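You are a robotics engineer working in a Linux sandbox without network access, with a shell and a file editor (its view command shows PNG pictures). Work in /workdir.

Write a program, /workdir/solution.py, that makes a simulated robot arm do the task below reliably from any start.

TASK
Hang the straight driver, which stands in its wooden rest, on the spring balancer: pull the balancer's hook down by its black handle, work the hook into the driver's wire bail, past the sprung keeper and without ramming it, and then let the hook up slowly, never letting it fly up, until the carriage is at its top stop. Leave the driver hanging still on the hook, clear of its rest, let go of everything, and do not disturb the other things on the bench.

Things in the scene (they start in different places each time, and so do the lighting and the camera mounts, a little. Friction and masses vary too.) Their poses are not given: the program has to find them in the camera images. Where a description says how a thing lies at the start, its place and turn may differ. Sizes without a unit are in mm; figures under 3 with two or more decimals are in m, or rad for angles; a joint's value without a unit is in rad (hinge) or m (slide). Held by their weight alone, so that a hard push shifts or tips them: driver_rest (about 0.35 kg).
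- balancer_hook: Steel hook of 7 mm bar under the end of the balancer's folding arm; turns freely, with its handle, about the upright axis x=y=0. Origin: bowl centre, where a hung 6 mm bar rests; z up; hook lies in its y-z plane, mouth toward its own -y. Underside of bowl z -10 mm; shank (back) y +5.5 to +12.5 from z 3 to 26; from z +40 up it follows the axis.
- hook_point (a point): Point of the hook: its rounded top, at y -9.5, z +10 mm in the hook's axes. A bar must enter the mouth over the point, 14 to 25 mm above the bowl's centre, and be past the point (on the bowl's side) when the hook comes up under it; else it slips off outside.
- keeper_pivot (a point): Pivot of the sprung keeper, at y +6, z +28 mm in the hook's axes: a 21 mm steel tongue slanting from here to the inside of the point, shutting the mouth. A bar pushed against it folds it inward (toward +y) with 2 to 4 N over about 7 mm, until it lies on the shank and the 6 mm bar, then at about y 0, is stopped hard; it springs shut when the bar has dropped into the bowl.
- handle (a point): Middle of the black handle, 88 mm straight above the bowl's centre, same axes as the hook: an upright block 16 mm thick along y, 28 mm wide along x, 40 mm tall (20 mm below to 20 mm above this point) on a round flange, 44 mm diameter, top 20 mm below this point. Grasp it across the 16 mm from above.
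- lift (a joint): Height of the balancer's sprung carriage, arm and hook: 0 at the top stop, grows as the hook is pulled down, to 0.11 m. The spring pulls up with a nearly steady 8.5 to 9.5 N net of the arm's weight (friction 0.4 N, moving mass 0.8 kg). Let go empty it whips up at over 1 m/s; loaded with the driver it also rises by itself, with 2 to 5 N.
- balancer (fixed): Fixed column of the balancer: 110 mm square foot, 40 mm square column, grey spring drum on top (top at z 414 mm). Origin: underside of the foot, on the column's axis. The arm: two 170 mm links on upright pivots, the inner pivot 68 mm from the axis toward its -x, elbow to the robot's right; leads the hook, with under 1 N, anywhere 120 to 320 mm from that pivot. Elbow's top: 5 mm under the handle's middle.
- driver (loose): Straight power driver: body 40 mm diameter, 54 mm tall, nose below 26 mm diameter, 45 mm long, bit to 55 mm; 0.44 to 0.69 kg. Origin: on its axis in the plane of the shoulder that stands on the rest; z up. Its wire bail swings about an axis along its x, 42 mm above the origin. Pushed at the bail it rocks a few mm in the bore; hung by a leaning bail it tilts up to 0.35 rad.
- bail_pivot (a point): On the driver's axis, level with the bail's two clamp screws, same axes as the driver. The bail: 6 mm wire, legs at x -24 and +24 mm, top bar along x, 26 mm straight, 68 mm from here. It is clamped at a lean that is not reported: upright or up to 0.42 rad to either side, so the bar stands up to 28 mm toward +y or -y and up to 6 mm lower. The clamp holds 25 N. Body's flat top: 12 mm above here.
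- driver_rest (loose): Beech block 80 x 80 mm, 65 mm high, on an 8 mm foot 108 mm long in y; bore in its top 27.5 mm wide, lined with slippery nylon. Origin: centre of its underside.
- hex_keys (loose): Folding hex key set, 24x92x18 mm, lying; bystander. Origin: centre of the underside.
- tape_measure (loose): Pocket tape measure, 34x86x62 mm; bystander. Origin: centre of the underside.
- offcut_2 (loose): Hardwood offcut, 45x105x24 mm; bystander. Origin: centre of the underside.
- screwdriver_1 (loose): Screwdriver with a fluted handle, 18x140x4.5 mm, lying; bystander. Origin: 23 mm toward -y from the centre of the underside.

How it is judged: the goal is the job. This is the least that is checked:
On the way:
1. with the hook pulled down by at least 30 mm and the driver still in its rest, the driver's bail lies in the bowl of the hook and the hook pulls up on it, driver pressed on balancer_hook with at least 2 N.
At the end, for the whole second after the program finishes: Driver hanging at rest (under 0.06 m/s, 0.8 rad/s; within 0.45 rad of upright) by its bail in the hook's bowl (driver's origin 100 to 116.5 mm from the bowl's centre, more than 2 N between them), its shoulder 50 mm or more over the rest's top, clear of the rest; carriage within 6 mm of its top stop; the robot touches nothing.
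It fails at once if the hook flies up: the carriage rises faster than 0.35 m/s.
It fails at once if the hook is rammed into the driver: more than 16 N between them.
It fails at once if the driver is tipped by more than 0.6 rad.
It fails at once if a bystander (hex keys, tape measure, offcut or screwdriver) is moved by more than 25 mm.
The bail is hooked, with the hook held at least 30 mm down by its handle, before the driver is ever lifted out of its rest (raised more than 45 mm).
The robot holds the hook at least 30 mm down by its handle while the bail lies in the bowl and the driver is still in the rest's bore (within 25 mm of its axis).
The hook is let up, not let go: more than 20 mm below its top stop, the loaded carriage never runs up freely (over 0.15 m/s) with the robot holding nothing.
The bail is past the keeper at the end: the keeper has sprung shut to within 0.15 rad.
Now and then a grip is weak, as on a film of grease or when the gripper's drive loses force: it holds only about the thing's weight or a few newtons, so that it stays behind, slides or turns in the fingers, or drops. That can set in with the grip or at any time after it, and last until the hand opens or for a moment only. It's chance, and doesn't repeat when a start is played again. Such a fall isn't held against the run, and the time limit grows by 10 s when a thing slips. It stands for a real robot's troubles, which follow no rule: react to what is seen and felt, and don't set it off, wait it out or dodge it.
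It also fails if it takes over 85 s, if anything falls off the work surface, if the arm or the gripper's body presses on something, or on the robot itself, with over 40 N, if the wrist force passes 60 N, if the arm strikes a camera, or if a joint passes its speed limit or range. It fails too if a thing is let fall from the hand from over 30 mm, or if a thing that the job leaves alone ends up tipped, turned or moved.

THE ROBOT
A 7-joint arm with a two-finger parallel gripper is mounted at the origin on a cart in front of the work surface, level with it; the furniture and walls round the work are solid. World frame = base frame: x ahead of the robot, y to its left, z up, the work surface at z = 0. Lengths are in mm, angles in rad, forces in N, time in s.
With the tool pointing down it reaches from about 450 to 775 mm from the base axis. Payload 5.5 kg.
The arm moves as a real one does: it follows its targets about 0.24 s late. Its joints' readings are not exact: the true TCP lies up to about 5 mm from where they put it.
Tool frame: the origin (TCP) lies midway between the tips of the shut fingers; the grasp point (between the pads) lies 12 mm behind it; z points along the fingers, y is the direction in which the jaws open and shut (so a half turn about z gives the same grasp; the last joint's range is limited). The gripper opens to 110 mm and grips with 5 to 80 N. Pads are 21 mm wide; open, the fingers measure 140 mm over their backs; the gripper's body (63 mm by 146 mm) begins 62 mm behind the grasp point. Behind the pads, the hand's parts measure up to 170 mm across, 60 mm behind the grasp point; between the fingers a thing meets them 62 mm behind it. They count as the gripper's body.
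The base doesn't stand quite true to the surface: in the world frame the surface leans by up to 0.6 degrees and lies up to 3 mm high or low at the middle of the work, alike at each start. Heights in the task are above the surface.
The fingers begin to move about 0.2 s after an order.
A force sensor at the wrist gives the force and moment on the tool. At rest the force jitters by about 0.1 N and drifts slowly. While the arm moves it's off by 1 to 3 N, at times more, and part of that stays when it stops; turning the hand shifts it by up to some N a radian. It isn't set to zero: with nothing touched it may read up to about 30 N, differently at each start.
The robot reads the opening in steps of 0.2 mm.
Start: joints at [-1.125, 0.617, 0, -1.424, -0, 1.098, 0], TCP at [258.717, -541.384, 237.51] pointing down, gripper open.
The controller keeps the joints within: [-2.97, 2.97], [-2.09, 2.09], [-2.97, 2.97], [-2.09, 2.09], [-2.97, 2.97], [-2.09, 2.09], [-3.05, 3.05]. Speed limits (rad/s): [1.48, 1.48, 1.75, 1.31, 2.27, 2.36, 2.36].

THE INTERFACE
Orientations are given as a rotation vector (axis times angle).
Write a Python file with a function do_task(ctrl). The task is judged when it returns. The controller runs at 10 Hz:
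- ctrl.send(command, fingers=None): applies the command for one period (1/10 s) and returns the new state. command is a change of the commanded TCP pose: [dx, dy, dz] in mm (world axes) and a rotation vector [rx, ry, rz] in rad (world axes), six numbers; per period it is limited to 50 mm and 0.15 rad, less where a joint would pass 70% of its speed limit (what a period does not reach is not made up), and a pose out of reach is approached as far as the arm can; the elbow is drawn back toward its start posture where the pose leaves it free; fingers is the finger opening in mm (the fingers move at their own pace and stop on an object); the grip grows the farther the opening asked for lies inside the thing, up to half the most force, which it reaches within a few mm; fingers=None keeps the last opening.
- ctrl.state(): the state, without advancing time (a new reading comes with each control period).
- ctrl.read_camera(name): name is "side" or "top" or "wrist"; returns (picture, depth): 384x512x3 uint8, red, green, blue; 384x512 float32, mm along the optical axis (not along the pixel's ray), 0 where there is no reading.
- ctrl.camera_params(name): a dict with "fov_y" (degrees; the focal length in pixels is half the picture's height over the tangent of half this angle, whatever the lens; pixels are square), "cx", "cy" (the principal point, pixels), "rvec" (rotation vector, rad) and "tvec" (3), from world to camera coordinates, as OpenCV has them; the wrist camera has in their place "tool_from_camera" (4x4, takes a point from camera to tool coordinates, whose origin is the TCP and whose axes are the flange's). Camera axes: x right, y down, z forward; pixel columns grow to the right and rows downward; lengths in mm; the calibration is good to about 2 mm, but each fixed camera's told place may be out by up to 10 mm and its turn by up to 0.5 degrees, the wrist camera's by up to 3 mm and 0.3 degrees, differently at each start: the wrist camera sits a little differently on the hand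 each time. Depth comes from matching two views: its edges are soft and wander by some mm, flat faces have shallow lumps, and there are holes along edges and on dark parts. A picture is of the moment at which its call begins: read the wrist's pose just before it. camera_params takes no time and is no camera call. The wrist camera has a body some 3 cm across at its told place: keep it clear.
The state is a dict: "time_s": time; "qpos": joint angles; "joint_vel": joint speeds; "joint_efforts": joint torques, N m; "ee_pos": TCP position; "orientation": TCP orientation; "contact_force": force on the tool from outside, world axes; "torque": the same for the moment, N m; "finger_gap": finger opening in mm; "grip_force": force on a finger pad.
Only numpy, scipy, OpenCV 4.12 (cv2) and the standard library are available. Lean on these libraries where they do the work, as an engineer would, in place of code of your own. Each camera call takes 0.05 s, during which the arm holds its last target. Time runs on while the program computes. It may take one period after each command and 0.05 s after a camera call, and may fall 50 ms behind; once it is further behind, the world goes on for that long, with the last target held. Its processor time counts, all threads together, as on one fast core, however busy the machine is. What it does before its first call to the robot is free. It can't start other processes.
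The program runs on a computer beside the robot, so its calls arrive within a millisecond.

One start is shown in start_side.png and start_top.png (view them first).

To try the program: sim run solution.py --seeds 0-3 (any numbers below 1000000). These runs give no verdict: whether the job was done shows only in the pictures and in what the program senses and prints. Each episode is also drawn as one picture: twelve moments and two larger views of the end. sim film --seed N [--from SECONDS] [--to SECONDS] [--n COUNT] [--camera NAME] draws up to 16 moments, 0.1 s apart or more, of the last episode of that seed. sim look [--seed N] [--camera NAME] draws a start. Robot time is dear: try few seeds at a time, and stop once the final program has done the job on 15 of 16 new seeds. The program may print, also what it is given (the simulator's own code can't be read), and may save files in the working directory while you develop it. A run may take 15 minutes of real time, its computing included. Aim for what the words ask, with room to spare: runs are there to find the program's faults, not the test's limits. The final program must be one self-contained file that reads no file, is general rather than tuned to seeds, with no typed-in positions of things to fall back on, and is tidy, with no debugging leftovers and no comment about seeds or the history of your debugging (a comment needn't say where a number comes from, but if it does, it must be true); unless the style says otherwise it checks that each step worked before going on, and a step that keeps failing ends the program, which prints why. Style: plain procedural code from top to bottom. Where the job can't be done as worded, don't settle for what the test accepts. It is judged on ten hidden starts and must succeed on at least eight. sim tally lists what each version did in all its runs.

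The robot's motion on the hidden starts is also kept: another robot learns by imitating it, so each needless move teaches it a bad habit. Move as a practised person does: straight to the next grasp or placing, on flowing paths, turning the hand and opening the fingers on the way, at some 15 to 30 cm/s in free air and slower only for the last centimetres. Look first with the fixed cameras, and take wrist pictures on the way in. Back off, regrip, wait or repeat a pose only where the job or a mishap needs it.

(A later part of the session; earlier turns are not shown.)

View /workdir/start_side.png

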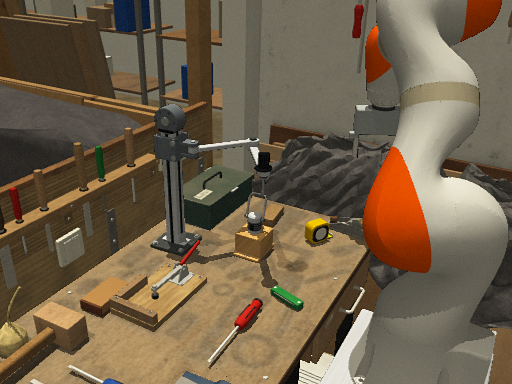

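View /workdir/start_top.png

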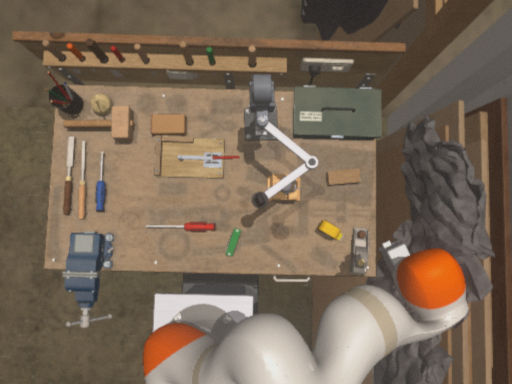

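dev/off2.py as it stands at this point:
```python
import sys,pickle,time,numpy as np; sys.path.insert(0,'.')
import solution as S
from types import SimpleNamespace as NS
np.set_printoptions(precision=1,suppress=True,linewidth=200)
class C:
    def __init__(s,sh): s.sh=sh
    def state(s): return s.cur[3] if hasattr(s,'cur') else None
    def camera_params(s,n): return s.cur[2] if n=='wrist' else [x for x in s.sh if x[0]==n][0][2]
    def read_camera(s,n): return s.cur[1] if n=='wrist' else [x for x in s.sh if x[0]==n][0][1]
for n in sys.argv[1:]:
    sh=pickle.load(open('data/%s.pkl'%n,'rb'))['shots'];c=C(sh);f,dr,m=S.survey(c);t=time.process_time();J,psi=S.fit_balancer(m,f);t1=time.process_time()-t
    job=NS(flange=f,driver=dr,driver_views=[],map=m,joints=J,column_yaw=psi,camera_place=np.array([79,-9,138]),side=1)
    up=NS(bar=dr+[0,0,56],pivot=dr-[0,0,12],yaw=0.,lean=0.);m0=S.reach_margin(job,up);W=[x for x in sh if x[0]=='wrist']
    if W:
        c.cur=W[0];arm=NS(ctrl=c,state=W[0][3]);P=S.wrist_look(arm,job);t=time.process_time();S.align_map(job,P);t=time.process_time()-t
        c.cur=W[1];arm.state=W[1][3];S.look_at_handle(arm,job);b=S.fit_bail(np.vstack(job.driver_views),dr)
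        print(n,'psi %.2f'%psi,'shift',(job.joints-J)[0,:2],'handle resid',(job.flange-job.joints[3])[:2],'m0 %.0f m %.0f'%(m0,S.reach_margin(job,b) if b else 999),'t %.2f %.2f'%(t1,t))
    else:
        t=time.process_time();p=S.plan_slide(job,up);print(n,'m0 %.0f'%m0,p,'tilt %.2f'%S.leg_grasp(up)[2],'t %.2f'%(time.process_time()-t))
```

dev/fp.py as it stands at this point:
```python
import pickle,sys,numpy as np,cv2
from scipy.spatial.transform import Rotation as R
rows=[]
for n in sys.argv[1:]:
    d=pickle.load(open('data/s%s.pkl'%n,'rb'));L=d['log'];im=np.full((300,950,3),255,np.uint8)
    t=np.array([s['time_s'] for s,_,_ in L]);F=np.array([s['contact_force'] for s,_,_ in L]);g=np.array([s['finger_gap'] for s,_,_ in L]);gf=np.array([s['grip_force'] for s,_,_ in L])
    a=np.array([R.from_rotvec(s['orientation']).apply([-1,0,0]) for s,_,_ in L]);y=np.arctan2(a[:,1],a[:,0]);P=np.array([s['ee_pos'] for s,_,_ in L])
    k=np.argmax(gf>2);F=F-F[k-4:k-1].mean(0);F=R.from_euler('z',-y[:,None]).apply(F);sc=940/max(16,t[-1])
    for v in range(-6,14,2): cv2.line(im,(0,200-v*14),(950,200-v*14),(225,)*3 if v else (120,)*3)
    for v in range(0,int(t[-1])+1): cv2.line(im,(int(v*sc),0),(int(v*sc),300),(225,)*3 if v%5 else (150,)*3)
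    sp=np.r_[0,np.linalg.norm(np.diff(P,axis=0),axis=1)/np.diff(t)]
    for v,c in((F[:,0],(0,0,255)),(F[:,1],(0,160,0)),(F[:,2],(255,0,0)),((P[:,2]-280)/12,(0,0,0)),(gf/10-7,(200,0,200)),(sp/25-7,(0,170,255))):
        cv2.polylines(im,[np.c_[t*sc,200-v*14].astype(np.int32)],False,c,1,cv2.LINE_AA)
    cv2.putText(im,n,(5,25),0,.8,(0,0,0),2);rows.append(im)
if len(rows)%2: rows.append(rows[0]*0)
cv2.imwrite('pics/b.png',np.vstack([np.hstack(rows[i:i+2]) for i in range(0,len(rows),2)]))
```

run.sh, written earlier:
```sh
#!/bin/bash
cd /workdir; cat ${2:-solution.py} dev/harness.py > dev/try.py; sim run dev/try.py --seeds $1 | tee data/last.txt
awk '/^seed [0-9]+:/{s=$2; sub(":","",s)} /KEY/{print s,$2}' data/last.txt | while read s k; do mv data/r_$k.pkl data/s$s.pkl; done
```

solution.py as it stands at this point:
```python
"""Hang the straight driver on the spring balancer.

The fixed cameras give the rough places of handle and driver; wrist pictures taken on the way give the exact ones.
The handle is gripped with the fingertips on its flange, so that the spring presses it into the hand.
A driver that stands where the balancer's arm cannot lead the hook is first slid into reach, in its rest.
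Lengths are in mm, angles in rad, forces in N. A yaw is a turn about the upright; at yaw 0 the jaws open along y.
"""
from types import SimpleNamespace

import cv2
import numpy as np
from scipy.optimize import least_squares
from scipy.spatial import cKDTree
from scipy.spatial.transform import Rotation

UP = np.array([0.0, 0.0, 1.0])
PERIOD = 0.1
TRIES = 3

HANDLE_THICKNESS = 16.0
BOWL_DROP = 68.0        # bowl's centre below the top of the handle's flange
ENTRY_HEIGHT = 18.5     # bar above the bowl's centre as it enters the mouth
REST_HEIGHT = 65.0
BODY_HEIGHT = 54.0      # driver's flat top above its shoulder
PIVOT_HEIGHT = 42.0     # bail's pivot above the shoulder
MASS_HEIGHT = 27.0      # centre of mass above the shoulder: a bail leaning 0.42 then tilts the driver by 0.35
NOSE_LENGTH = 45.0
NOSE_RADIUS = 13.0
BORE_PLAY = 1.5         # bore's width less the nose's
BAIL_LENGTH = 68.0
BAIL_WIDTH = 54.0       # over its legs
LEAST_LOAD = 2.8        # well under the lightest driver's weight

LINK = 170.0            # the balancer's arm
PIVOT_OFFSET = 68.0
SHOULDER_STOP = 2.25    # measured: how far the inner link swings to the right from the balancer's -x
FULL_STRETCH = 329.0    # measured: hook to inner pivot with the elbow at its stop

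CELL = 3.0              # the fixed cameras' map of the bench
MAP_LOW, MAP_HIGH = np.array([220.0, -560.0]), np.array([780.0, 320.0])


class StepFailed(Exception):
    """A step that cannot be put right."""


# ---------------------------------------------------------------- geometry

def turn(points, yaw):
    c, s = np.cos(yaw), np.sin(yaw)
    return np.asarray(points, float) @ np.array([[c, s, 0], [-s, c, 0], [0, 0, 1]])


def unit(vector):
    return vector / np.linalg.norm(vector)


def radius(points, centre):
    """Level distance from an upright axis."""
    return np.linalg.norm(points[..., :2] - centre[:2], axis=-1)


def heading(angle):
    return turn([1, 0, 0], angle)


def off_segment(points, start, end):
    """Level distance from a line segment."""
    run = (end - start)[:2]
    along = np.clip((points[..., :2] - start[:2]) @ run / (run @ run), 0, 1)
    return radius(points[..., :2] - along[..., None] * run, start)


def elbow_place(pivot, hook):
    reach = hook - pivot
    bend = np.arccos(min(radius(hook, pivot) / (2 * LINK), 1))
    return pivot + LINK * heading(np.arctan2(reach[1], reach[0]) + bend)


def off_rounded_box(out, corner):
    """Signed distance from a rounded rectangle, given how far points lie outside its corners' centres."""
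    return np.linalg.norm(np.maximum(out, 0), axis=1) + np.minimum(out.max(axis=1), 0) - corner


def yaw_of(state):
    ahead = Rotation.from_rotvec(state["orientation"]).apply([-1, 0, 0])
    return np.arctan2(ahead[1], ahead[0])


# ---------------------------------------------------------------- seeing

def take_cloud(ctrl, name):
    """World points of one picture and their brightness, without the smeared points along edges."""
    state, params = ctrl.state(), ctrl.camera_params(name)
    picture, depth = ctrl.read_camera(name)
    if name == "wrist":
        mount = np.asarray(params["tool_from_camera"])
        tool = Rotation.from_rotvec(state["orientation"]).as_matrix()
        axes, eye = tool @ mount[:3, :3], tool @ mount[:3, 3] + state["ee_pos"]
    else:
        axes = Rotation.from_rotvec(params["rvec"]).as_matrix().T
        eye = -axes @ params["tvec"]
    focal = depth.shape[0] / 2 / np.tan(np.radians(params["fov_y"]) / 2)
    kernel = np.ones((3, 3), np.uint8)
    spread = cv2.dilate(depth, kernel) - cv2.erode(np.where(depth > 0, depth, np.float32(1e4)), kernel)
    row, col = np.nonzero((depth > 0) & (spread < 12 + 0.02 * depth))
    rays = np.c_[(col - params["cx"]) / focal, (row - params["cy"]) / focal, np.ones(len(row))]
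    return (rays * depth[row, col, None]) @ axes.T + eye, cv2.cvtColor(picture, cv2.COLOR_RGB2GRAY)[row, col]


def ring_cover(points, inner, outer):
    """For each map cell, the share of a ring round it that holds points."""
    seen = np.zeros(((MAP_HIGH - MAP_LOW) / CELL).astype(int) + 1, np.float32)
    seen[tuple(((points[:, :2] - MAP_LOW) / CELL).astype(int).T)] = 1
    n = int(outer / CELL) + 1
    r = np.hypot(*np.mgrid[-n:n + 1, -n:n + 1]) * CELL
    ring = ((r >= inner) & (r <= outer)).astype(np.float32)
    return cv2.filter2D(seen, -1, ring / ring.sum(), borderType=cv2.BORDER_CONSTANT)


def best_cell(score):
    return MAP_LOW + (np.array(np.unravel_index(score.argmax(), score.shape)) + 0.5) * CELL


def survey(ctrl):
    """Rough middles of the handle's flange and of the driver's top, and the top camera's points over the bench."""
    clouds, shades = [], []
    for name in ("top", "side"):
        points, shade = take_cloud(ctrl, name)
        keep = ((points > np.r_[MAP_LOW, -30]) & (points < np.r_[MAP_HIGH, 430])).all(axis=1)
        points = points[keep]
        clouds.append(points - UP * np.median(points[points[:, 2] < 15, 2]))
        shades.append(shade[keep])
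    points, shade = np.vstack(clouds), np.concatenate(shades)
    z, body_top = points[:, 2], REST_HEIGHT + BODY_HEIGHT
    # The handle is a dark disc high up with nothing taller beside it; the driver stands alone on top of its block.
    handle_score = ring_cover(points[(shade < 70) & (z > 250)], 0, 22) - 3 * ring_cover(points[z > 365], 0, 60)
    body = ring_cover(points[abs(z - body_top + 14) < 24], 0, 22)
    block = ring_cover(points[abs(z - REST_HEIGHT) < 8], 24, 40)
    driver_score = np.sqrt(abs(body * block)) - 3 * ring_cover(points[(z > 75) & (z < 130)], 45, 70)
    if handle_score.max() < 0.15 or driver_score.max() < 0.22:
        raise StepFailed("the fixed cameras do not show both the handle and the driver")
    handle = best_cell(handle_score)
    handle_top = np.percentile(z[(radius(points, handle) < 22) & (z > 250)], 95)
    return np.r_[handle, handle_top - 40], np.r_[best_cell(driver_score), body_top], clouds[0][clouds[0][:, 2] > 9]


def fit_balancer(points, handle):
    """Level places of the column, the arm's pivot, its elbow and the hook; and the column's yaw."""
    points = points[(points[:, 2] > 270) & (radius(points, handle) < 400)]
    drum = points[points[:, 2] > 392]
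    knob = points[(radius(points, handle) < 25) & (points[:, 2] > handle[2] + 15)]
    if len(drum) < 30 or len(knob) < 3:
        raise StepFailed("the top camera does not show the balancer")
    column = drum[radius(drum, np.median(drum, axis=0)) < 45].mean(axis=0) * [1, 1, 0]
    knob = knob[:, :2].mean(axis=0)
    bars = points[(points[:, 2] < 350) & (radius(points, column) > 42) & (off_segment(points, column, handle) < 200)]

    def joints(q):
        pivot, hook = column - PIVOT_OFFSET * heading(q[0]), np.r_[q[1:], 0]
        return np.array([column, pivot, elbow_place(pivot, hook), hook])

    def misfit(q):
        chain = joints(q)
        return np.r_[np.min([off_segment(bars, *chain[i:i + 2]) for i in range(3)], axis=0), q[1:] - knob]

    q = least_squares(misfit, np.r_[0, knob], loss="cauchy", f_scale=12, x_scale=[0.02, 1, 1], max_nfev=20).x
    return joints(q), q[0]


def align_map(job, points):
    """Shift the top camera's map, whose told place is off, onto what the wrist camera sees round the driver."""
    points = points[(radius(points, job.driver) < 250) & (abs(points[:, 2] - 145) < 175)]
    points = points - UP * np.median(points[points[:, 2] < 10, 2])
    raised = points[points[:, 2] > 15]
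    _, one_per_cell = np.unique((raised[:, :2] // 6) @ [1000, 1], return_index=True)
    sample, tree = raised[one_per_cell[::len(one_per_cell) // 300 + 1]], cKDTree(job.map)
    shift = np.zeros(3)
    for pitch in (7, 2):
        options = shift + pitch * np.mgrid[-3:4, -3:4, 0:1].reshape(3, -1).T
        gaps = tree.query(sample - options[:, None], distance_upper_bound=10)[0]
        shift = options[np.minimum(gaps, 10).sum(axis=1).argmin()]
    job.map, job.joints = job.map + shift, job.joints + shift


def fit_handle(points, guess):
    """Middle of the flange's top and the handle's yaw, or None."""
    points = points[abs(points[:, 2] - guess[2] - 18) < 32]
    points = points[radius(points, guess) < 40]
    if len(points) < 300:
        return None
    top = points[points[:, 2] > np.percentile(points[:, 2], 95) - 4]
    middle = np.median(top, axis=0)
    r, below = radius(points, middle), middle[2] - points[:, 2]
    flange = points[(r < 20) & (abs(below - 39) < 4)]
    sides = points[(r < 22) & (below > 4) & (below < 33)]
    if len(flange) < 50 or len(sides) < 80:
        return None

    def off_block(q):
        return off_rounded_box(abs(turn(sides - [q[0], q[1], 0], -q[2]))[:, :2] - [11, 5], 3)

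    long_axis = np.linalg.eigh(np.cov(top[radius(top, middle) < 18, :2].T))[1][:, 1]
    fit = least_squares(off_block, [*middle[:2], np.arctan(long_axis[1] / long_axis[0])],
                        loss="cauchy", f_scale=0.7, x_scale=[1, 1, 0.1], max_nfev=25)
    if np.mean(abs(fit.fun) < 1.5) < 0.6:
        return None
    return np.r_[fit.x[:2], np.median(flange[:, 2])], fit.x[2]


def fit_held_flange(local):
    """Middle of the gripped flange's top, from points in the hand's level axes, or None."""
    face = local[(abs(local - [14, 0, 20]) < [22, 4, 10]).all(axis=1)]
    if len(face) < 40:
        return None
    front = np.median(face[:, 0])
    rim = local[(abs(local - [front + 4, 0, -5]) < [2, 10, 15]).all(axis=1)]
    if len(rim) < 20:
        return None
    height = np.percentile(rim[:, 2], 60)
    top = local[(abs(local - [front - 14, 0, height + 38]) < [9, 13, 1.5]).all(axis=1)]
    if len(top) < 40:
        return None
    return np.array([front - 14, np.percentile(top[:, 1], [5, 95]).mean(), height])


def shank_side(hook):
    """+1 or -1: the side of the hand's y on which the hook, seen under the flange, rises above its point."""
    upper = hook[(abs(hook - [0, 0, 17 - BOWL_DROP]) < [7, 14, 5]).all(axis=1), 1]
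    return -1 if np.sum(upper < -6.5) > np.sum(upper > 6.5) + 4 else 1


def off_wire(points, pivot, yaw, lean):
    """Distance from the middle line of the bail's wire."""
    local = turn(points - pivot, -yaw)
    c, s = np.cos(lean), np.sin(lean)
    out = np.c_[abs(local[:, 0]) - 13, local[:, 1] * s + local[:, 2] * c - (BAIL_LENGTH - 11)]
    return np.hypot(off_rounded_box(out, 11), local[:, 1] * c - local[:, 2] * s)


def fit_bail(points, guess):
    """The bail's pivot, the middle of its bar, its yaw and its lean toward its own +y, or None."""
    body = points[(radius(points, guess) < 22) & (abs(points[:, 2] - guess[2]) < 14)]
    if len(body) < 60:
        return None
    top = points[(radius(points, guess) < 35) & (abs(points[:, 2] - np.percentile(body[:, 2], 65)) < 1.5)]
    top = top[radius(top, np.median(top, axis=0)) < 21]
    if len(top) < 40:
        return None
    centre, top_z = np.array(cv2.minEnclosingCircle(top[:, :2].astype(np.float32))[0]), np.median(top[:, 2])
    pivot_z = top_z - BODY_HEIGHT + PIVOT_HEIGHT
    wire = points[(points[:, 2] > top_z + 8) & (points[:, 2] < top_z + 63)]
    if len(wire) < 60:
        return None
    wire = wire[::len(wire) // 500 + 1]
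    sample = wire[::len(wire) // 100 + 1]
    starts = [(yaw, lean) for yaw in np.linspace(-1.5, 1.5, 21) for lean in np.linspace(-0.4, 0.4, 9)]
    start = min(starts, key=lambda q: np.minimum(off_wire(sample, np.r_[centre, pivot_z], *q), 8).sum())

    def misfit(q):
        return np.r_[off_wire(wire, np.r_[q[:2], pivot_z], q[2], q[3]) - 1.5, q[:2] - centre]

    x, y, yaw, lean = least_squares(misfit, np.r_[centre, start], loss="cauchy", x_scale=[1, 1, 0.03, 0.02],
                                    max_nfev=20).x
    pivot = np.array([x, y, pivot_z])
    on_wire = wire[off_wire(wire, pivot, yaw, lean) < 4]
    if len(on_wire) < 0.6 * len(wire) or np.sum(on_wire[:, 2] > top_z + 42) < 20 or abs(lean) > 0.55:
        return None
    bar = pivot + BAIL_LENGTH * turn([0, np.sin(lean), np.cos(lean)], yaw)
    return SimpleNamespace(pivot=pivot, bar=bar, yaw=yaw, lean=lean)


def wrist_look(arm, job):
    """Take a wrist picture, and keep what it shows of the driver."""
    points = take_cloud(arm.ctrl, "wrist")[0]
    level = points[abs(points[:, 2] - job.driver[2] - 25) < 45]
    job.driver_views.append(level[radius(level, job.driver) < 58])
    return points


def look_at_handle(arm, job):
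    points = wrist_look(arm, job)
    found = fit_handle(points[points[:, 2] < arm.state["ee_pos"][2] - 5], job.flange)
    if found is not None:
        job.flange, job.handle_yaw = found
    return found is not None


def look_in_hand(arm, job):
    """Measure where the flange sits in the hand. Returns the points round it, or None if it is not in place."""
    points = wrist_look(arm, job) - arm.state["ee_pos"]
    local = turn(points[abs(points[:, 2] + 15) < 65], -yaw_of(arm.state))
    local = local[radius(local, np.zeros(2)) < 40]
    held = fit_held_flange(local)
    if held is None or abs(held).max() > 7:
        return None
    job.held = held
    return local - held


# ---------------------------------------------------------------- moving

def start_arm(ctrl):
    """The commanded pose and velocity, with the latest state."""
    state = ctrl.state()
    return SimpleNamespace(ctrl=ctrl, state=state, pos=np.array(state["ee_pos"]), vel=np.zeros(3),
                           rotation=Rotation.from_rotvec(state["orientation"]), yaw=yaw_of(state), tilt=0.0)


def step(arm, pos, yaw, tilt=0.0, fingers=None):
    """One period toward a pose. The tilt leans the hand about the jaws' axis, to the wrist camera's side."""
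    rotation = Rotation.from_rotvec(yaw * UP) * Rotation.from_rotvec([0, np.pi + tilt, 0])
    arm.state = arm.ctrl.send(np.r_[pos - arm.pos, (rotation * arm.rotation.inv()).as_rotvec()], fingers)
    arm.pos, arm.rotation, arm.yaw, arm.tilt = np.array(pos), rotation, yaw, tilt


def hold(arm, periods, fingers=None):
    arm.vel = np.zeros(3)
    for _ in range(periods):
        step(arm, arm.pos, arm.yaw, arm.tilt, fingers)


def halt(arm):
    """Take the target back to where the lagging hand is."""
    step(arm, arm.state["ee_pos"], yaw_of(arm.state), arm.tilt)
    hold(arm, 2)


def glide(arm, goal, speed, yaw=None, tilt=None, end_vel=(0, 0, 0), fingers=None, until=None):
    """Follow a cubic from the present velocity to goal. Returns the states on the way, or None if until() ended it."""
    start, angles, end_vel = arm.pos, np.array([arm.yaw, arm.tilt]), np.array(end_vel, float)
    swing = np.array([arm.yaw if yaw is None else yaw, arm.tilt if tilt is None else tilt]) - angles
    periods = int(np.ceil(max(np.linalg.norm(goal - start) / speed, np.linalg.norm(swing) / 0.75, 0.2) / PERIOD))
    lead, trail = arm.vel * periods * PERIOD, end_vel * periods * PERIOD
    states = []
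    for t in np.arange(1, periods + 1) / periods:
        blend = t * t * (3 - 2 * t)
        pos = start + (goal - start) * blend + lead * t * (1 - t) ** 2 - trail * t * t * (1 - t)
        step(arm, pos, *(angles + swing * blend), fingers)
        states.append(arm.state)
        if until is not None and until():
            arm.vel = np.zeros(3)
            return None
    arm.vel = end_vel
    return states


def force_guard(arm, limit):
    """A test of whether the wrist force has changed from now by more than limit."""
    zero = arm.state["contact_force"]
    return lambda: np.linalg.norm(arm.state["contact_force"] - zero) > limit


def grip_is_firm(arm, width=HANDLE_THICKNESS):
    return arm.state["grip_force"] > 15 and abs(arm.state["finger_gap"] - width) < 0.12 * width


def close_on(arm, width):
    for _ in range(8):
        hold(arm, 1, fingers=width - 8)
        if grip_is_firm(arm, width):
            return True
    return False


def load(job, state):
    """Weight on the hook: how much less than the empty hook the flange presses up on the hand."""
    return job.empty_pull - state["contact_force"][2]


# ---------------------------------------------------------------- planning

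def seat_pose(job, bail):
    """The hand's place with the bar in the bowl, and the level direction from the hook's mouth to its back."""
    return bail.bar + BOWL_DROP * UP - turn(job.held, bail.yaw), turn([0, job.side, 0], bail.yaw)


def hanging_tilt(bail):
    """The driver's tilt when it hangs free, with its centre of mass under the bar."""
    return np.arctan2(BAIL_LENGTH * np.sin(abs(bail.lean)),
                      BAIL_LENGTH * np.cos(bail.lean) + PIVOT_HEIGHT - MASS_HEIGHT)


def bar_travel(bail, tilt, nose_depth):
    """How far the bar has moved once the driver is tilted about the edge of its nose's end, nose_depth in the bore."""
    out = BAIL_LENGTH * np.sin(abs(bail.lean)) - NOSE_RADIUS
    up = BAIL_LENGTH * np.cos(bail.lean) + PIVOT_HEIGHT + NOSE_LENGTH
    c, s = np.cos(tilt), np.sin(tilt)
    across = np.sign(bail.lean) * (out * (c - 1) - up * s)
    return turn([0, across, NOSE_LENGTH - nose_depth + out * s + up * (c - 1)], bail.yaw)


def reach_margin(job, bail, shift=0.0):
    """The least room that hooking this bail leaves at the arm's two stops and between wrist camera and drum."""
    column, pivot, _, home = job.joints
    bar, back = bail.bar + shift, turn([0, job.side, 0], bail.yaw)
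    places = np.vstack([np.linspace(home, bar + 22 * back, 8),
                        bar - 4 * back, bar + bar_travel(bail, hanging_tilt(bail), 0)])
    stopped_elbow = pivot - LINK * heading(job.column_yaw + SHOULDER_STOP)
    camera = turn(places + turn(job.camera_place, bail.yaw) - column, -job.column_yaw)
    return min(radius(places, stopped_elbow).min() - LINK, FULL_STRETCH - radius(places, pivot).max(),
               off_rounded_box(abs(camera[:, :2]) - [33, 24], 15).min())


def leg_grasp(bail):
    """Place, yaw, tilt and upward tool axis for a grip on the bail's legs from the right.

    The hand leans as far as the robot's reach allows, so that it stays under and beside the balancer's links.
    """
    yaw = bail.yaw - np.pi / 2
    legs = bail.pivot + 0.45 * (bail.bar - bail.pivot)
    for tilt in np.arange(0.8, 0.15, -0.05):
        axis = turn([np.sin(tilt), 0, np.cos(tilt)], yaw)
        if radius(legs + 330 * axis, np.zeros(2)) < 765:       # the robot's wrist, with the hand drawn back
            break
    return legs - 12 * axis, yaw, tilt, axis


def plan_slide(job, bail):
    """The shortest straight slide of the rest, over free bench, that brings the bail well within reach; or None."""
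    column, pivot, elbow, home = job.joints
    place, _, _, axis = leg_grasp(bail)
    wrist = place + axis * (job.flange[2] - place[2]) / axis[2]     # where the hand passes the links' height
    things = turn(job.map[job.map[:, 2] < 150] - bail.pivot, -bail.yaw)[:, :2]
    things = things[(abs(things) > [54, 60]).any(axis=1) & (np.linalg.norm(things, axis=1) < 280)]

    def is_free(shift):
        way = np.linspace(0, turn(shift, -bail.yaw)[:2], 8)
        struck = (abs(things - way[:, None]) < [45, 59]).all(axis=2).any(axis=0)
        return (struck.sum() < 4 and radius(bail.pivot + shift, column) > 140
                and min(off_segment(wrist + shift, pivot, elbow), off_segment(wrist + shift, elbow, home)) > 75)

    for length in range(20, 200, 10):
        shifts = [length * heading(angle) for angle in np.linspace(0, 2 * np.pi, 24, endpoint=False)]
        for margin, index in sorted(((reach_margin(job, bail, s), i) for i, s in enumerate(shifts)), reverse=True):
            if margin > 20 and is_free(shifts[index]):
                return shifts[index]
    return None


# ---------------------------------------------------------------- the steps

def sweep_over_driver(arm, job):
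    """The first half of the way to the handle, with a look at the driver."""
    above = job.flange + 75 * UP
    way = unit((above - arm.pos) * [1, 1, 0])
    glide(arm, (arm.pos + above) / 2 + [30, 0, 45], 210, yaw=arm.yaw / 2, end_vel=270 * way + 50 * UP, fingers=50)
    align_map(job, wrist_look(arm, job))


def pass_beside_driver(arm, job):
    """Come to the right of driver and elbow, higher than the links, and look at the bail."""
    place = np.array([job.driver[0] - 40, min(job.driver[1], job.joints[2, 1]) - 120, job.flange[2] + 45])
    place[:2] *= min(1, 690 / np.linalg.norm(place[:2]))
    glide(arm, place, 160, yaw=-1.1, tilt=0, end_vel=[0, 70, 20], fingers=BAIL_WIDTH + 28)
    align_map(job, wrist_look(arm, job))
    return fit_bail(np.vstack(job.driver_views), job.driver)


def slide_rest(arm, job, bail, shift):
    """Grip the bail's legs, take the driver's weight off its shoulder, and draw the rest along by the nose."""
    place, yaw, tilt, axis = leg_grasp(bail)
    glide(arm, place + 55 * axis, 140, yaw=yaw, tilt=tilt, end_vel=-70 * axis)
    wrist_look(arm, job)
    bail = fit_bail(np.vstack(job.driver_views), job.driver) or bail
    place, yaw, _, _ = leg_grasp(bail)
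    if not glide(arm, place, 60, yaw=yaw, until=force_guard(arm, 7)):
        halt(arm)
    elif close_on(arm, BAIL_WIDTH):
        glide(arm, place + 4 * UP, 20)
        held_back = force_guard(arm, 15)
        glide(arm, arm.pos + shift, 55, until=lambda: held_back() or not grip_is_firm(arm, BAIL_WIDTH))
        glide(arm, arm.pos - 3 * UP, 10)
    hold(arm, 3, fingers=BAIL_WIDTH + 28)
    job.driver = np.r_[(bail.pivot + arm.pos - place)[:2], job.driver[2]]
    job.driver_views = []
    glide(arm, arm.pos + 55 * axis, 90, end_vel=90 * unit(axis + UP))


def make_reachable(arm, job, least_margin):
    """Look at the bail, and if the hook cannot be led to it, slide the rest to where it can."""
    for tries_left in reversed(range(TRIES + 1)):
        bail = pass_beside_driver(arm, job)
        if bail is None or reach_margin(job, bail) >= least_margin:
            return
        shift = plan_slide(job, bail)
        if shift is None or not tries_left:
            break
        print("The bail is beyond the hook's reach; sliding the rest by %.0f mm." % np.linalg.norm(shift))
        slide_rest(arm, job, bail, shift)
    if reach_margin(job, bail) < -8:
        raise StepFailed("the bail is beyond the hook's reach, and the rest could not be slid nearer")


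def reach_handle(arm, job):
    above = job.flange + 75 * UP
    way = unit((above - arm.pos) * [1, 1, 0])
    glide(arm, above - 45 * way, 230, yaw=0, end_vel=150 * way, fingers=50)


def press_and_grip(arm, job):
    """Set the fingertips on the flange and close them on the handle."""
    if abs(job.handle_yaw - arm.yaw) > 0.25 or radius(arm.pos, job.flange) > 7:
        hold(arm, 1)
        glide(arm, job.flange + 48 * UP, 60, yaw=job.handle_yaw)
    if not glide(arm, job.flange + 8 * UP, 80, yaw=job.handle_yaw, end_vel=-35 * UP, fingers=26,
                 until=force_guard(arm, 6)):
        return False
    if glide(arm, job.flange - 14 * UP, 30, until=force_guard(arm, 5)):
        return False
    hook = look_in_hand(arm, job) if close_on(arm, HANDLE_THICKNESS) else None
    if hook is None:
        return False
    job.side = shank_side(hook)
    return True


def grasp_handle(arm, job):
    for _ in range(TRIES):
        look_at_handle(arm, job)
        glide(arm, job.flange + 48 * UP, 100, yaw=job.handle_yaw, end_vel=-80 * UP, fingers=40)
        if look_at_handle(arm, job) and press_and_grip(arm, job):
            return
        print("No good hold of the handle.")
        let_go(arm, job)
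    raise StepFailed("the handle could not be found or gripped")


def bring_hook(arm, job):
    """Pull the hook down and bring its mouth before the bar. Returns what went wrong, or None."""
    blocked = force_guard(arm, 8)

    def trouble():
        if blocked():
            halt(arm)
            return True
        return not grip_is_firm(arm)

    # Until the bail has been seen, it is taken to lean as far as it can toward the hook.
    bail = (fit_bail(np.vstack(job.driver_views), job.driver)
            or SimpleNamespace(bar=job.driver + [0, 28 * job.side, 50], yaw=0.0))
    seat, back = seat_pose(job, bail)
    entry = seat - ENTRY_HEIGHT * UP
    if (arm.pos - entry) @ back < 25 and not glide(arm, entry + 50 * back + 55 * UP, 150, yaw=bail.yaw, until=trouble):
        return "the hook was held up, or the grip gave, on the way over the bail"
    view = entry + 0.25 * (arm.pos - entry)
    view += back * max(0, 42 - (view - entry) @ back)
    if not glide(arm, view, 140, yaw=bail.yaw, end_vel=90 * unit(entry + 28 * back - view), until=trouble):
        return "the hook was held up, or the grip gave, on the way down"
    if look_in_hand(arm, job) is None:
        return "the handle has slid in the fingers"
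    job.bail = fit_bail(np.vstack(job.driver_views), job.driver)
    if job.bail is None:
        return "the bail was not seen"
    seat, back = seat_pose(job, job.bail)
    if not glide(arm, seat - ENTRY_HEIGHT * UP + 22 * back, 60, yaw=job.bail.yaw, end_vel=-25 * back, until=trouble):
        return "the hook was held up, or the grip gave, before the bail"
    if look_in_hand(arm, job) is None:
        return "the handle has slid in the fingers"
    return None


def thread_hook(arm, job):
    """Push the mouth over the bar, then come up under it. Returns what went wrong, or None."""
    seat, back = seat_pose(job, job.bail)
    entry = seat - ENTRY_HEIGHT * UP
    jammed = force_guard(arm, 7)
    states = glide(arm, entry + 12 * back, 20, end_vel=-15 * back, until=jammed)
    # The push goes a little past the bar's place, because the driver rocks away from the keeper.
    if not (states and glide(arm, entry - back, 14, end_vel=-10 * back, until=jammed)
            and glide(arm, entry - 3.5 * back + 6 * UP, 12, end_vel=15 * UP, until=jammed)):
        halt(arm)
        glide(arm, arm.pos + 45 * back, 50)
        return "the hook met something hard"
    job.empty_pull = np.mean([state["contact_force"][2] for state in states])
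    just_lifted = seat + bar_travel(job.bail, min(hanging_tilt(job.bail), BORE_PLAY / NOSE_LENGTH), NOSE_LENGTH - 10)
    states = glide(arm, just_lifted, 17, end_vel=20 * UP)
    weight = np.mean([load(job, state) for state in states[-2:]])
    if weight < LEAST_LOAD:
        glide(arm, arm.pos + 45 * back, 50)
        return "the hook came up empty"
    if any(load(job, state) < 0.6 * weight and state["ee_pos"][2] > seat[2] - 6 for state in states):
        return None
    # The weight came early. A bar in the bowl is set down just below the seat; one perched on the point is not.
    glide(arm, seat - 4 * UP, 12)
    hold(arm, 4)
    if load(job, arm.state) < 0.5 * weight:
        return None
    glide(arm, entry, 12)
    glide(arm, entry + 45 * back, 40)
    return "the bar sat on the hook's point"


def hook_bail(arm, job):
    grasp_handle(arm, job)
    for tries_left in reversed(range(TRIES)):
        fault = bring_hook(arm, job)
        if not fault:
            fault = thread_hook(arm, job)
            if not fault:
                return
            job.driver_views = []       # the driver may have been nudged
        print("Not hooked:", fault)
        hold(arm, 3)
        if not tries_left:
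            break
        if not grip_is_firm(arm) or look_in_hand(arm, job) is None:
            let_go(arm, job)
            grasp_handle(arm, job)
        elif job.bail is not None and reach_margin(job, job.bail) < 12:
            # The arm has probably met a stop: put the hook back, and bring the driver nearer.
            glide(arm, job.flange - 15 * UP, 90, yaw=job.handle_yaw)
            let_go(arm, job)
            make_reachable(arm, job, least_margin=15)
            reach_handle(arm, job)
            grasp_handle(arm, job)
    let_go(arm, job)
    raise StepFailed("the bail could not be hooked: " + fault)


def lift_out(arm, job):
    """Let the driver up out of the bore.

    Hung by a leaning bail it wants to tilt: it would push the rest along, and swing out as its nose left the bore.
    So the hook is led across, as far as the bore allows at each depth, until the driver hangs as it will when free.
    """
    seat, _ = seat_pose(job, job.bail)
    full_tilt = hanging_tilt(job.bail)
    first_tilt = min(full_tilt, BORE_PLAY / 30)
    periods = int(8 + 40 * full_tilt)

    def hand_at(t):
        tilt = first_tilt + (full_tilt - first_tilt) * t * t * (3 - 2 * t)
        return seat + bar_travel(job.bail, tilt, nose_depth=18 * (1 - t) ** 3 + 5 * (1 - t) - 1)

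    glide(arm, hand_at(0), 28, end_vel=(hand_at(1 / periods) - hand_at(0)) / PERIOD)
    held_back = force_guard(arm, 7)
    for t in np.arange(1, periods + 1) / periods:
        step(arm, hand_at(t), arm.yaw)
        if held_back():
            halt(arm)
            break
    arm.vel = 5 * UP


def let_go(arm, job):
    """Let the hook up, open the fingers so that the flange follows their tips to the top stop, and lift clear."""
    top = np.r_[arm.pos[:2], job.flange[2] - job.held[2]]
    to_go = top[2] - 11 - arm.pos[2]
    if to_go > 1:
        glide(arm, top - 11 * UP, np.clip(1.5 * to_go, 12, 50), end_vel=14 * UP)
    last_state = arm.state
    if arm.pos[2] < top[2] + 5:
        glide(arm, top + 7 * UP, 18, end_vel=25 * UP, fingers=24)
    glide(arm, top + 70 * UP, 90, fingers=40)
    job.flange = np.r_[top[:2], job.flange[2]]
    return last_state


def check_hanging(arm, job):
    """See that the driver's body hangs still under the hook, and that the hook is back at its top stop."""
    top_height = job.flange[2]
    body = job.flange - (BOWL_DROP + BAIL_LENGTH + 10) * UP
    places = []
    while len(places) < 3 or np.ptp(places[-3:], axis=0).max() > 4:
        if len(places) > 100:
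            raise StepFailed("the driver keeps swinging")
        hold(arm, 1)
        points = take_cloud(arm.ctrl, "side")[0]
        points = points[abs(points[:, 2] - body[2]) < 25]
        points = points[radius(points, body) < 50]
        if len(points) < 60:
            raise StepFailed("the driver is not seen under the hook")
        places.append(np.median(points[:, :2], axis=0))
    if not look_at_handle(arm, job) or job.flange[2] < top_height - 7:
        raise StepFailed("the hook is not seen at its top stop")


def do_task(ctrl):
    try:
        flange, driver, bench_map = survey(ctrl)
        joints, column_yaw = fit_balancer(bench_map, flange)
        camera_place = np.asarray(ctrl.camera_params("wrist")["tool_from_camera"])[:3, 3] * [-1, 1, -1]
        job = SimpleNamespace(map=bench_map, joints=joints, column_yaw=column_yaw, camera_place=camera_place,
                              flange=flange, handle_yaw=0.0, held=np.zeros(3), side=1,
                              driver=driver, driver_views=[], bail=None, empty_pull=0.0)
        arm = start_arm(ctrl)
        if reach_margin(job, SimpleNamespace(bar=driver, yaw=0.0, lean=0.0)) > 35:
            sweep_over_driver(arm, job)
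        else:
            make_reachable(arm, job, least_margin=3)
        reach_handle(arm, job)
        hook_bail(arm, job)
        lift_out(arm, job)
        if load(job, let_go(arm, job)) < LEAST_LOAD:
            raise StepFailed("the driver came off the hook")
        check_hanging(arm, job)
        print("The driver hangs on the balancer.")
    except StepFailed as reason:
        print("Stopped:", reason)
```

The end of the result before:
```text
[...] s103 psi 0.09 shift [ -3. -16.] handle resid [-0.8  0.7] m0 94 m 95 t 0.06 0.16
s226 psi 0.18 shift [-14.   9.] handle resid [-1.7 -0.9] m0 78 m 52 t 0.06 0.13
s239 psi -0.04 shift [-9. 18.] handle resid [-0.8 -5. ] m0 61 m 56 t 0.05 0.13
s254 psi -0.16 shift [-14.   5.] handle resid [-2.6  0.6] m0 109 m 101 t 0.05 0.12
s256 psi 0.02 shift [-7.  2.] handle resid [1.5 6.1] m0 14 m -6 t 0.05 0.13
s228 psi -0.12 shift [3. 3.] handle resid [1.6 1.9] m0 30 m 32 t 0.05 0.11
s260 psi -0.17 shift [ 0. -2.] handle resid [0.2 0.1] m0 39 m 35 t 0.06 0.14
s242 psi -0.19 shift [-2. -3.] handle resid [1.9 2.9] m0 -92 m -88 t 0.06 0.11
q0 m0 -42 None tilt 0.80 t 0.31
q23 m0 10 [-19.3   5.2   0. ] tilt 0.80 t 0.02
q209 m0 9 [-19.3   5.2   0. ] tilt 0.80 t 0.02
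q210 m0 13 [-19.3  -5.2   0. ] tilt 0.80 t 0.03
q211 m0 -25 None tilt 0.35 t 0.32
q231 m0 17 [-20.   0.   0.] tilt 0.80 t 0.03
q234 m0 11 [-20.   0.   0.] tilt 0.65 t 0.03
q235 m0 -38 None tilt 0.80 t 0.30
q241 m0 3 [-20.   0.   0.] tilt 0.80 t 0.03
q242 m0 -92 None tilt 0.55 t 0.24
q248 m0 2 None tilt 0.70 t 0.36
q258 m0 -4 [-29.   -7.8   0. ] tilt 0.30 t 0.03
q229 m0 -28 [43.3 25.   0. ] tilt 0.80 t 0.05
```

```bash
cd /workdir; cat >> dev/harness.py <<'E'
_ps=plan_slide
def plan_slide(job,bail):
    r=_ps(job,bail); print('plan',bail,'margin %.0f'%reach_margin(job,bail),r,'tilt %.2f'%leg_grasp(bail)[2])
    _pk.dump((job,bail),open('/workdir/data/plan_%d.pkl'%abs(bail.bar[0]),'wb')); return r
E
dev/run.sh 0 | grep -v -e KEY -e printed -e '1 run'; dev/run.sh 242 | grep -v -e KEY -e printed -e '1 run'; ls data/plan*
```

```text
seed 0: ran (3.77 s, 0.22 s of it while the program computed)
  peaks (forces smoothed over 0.04 s; joint_speed as a share of its limit): {'wrist_N': 0.99, 'joint_speed': 0.23}
    plan namespace(pivot=array([ 565.17, -256.29,  100.92]), bar=array([ 563.35, -251.34,  168.72]), yaw=np.float64(0.35113335550468594), lean=np.float64(0.0777146180279615)) margin -46 None tilt 0.60
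    Stopped: the bail is beyond the hook's reach, and the rest could not be slid nearer
seed 0 drawn, picture: /workdir/pics/film_76_0.png
seed 242: ran (3.73 s, 0.17 s of it while the program computed)
  peaks (forces smoothed over 0.04 s; joint_speed as a share of its limit): {'wrist_N': 0.97, 'joint_speed': 0.34}
    plan namespace(pivot=array([ 589.66, -310.05,  100.05]), bar=array([ 590.21, -293.75,  166.06]), yaw=np.float64(-0.03378806379676645), lean=np.float64(0.24218992974358994)) margin -89 None tilt 0.60
    Stopped: the bail is beyond the hook's reach, and the rest could not be slid nearer
seed 242 drawn, picture: /workdir/pics/film_77_242.png
data/plan_563.pkl
data/plan_590.pkl
```

```bash
cd /workdir; cat > dev/pl.py <<'E'
import sys,pickle,numpy as np,cv2; sys.path.insert(0,'.')
import solution as S
t=[]
for f in sys.argv[1:]:
    job,bail=pickle.load(open(f,'rb'));P=job.map;im=np.full((800,800,3),255,np.uint8);X=lambda q:(int((-60-q[1])*2),int((760-q[0])*2))
    col=cv2.applyColorMap(np.clip(P[:,2:]/130*255,0,255).astype(np.uint8),cv2.COLORMAP_TURBO)[:,0]
    for i in np.argsort(P[:,2]): cv2.circle(im,X(P[i]),2,tuple(int(x) for x in col[i]),-1)
    cv2.polylines(im,[np.array([X(bail.pivot+S.turn([a*54,b*60,0],bail.yaw)) for a,b in((1,1),(1,-1),(-1,-1),(-1,1))])],True,(0,0,0))
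    cv2.polylines(im,[np.array([X(j) for j in job.joints])],False,(0,255,255),2)
    for x in range(-200,50,10):
        for y in range(-100,150,10):
            if S.reach_margin(job,bail,np.array([x,y,0]))>20: cv2.circle(im,X(bail.pivot+[x,y,0]),1,(0,0,0),-1)
    print(S.plan_slide(job,bail));t.append(im)
cv2.imwrite('pics/a.png',np.hstack(t))
E
python3 dev/pl.py data/plan_*
```

View /workdir/pics/a.png

```text
None
None
```

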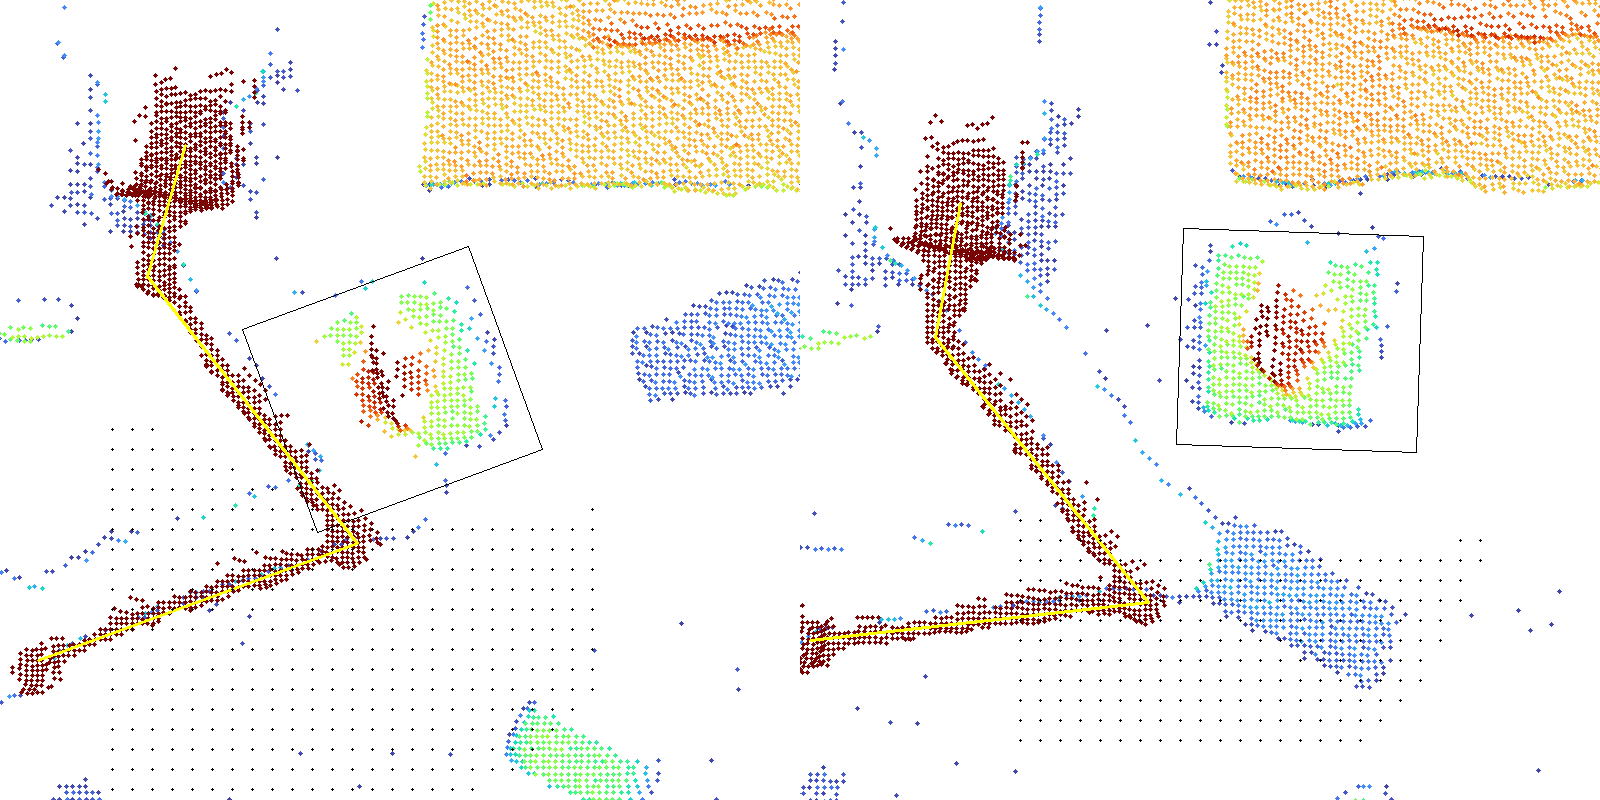

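```bash
cd /workdir; python3 - <<'E'
s=open('solution.py').read()
def rep(a,b):
    global s
    assert s.count(a)==1,a
    s=s.replace(a,b)
def between(a,b): return s[s.index(a):s.index(b)]
rep(between("def plan_slide","# ---------------------------------------------------------------- the steps"),'''def slide_way(shift, bow, t):
    """Offsets along a slide at the shares t of its length; it bows out to the left by bow."""
    return np.outer(t, shift) + np.outer(4 * t * (1 - t), bow * np.cross(UP, unit(shift)))


def plan_slide(job, bail):
    """Shift and bow of the shortest slide of the rest, over free bench, that brings the bail well within reach."""
    column, pivot, elbow, home = job.joints
    place, _, _, axis = leg_grasp(bail)
    wrist = place + axis * (job.flange[2] - place[2]) / axis[2]     # where the hand passes the links' height
    things = job.map[(job.map[:, 2] < 150) & (radius(job.map, bail.pivot) < 280)]
    things = things[cKDTree(things).query_ball_point(things, 7, return_length=True) > 7]
    foot = column + turn(np.mgrid[-55:56:5, -55:56:5, 0:1].reshape(3, -1).T, job.column_yaw)
    things = turn(np.vstack([things, foot]) - bail.pivot, -bail.yaw)[:, :2]
    things = cKDTree(things[(abs(things) > [54, 60]).any(axis=1)] / [44, 58])      # in half-widths of the rest

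    def is_free(shift, bow):
        way = slide_way(shift, bow, np.linspace(0, 1, 16))
        clear_of_links = min(off_segment(wrist + way, pivot, elbow).min(), off_segment(wrist + way, elbow, home).min())
        return clear_of_links > 75 and things.query(turn(way, -bail.yaw)[:, :2] / [44, 58], p=np.inf)[0].min() > 1

    for length in range(20, 200, 10):
        shifts = [length * heading(angle) for angle in np.linspace(0, 2 * np.pi, 36, endpoint=False)]
        margins = np.array([reach_margin(job, bail, shift) for shift in shifts])
        for bow in length * np.array([0, 0.1, -0.1, 0.2, -0.2]):
            for index in np.argsort(-margins)[:np.sum(margins > 18)]:
                if is_free(shifts[index], bow):
                    return shifts[index], bow
    return None


''')
rep("def slide_rest(arm, job, bail, shift):","def slide_rest(arm, job, bail, shift, bow):")
rep('''        glide(arm, arm.pos + shift, 55, until=lambda: held_back() or not grip_is_firm(arm, BAIL_WIDTH))
''','''        t = np.linspace(0, 1, int(5 + np.linalg.norm(shift) / 8))[1:]
        for pos in arm.pos + slide_way(shift, bow, t * t * (3 - 2 * t)):
            step(arm, pos, yaw, tilt)
            if held_back() or not grip_is_firm(arm, BAIL_WIDTH):
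                break
''')
rep('''        shift = plan_slide(job, bail)
        if shift is None or not tries_left:
            break
        print("The bail is beyond the hook's reach; sliding the rest by %.0f mm." % np.linalg.norm(shift))
        slide_rest(arm, job, bail, shift)
''','''        plan = plan_slide(job, bail)
        if plan is None or not tries_left:
            break
        print("The bail is beyond the hook's reach; sliding the rest by %.0f mm." % np.linalg.norm(plan[0]))
        slide_rest(arm, job, bail, *plan)
''')
open('solution.py','w').write(s)
E
python3 dev/pl.py data/plan_*; python3 dev/off2.py q0 q211 q235 q248; dev/run.sh 0 | grep -v -e KEY -e printed -e '1 run';python3 dev/fp.py 0;  sim film --seed 0 --from 1.5 --to 12 --n 16 --camera side; cp $(ls -t pics/part_*_0.png | head -1) pics/d.png
```

View /workdir/pics/d.png

View /workdir/pics/b.png

```text
(array([-68.93654271,  12.15537244,   0.        ]), np.float64(0.0))
None
q0 m0 -42 (array([-59.1,  10.4,   0. ]), np.float64(0.0)) tilt 0.80 t 0.09
q211 m0 -25 (array([-49.2,  -8.7,   0. ]), np.float64(0.0)) tilt 0.35 t 0.12
q235 m0 -38 (array([-59.1,  10.4,   0. ]), np.float64(0.0)) tilt 0.80 t 0.14
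q248 m0 2 (array([-20.,   0.,   0.]), np.float64(0.0)) tilt 0.70 t 0.06
seed 0: ran (23.67 s, 0.17 s of it while the program computed)
  peaks (forces smoothed over 0.04 s; joint_speed as a share of its limit): {'wrist_N': 10.79, 'joint_speed': 0.36}
    plan namespace(pivot=array([ 565.58, -257.92,  100.88]), bar=array([ 564.24, -253.11,  168.69]), yaw=np.float64(0.27197969880337597), lean=np.float64(0.07347881358756372)) margin -46 (array([-68.94,  12.16,   0.  ]), np.float64(0.0)) tilt 0.65
    The bail is beyond the hook's reach; sliding the rest by 70 mm.
    bail [ 496.45 -240.84  168.34] yaw 0.33 lean 0.05 held [0.84 0.82 1.56] side 1 seat z 234.8
    The driver hangs on the balancer.
seed 0 drawn, picture: /workdir/pics/film_78_0.png
picture: /workdir/pics/part_3_0.png
```

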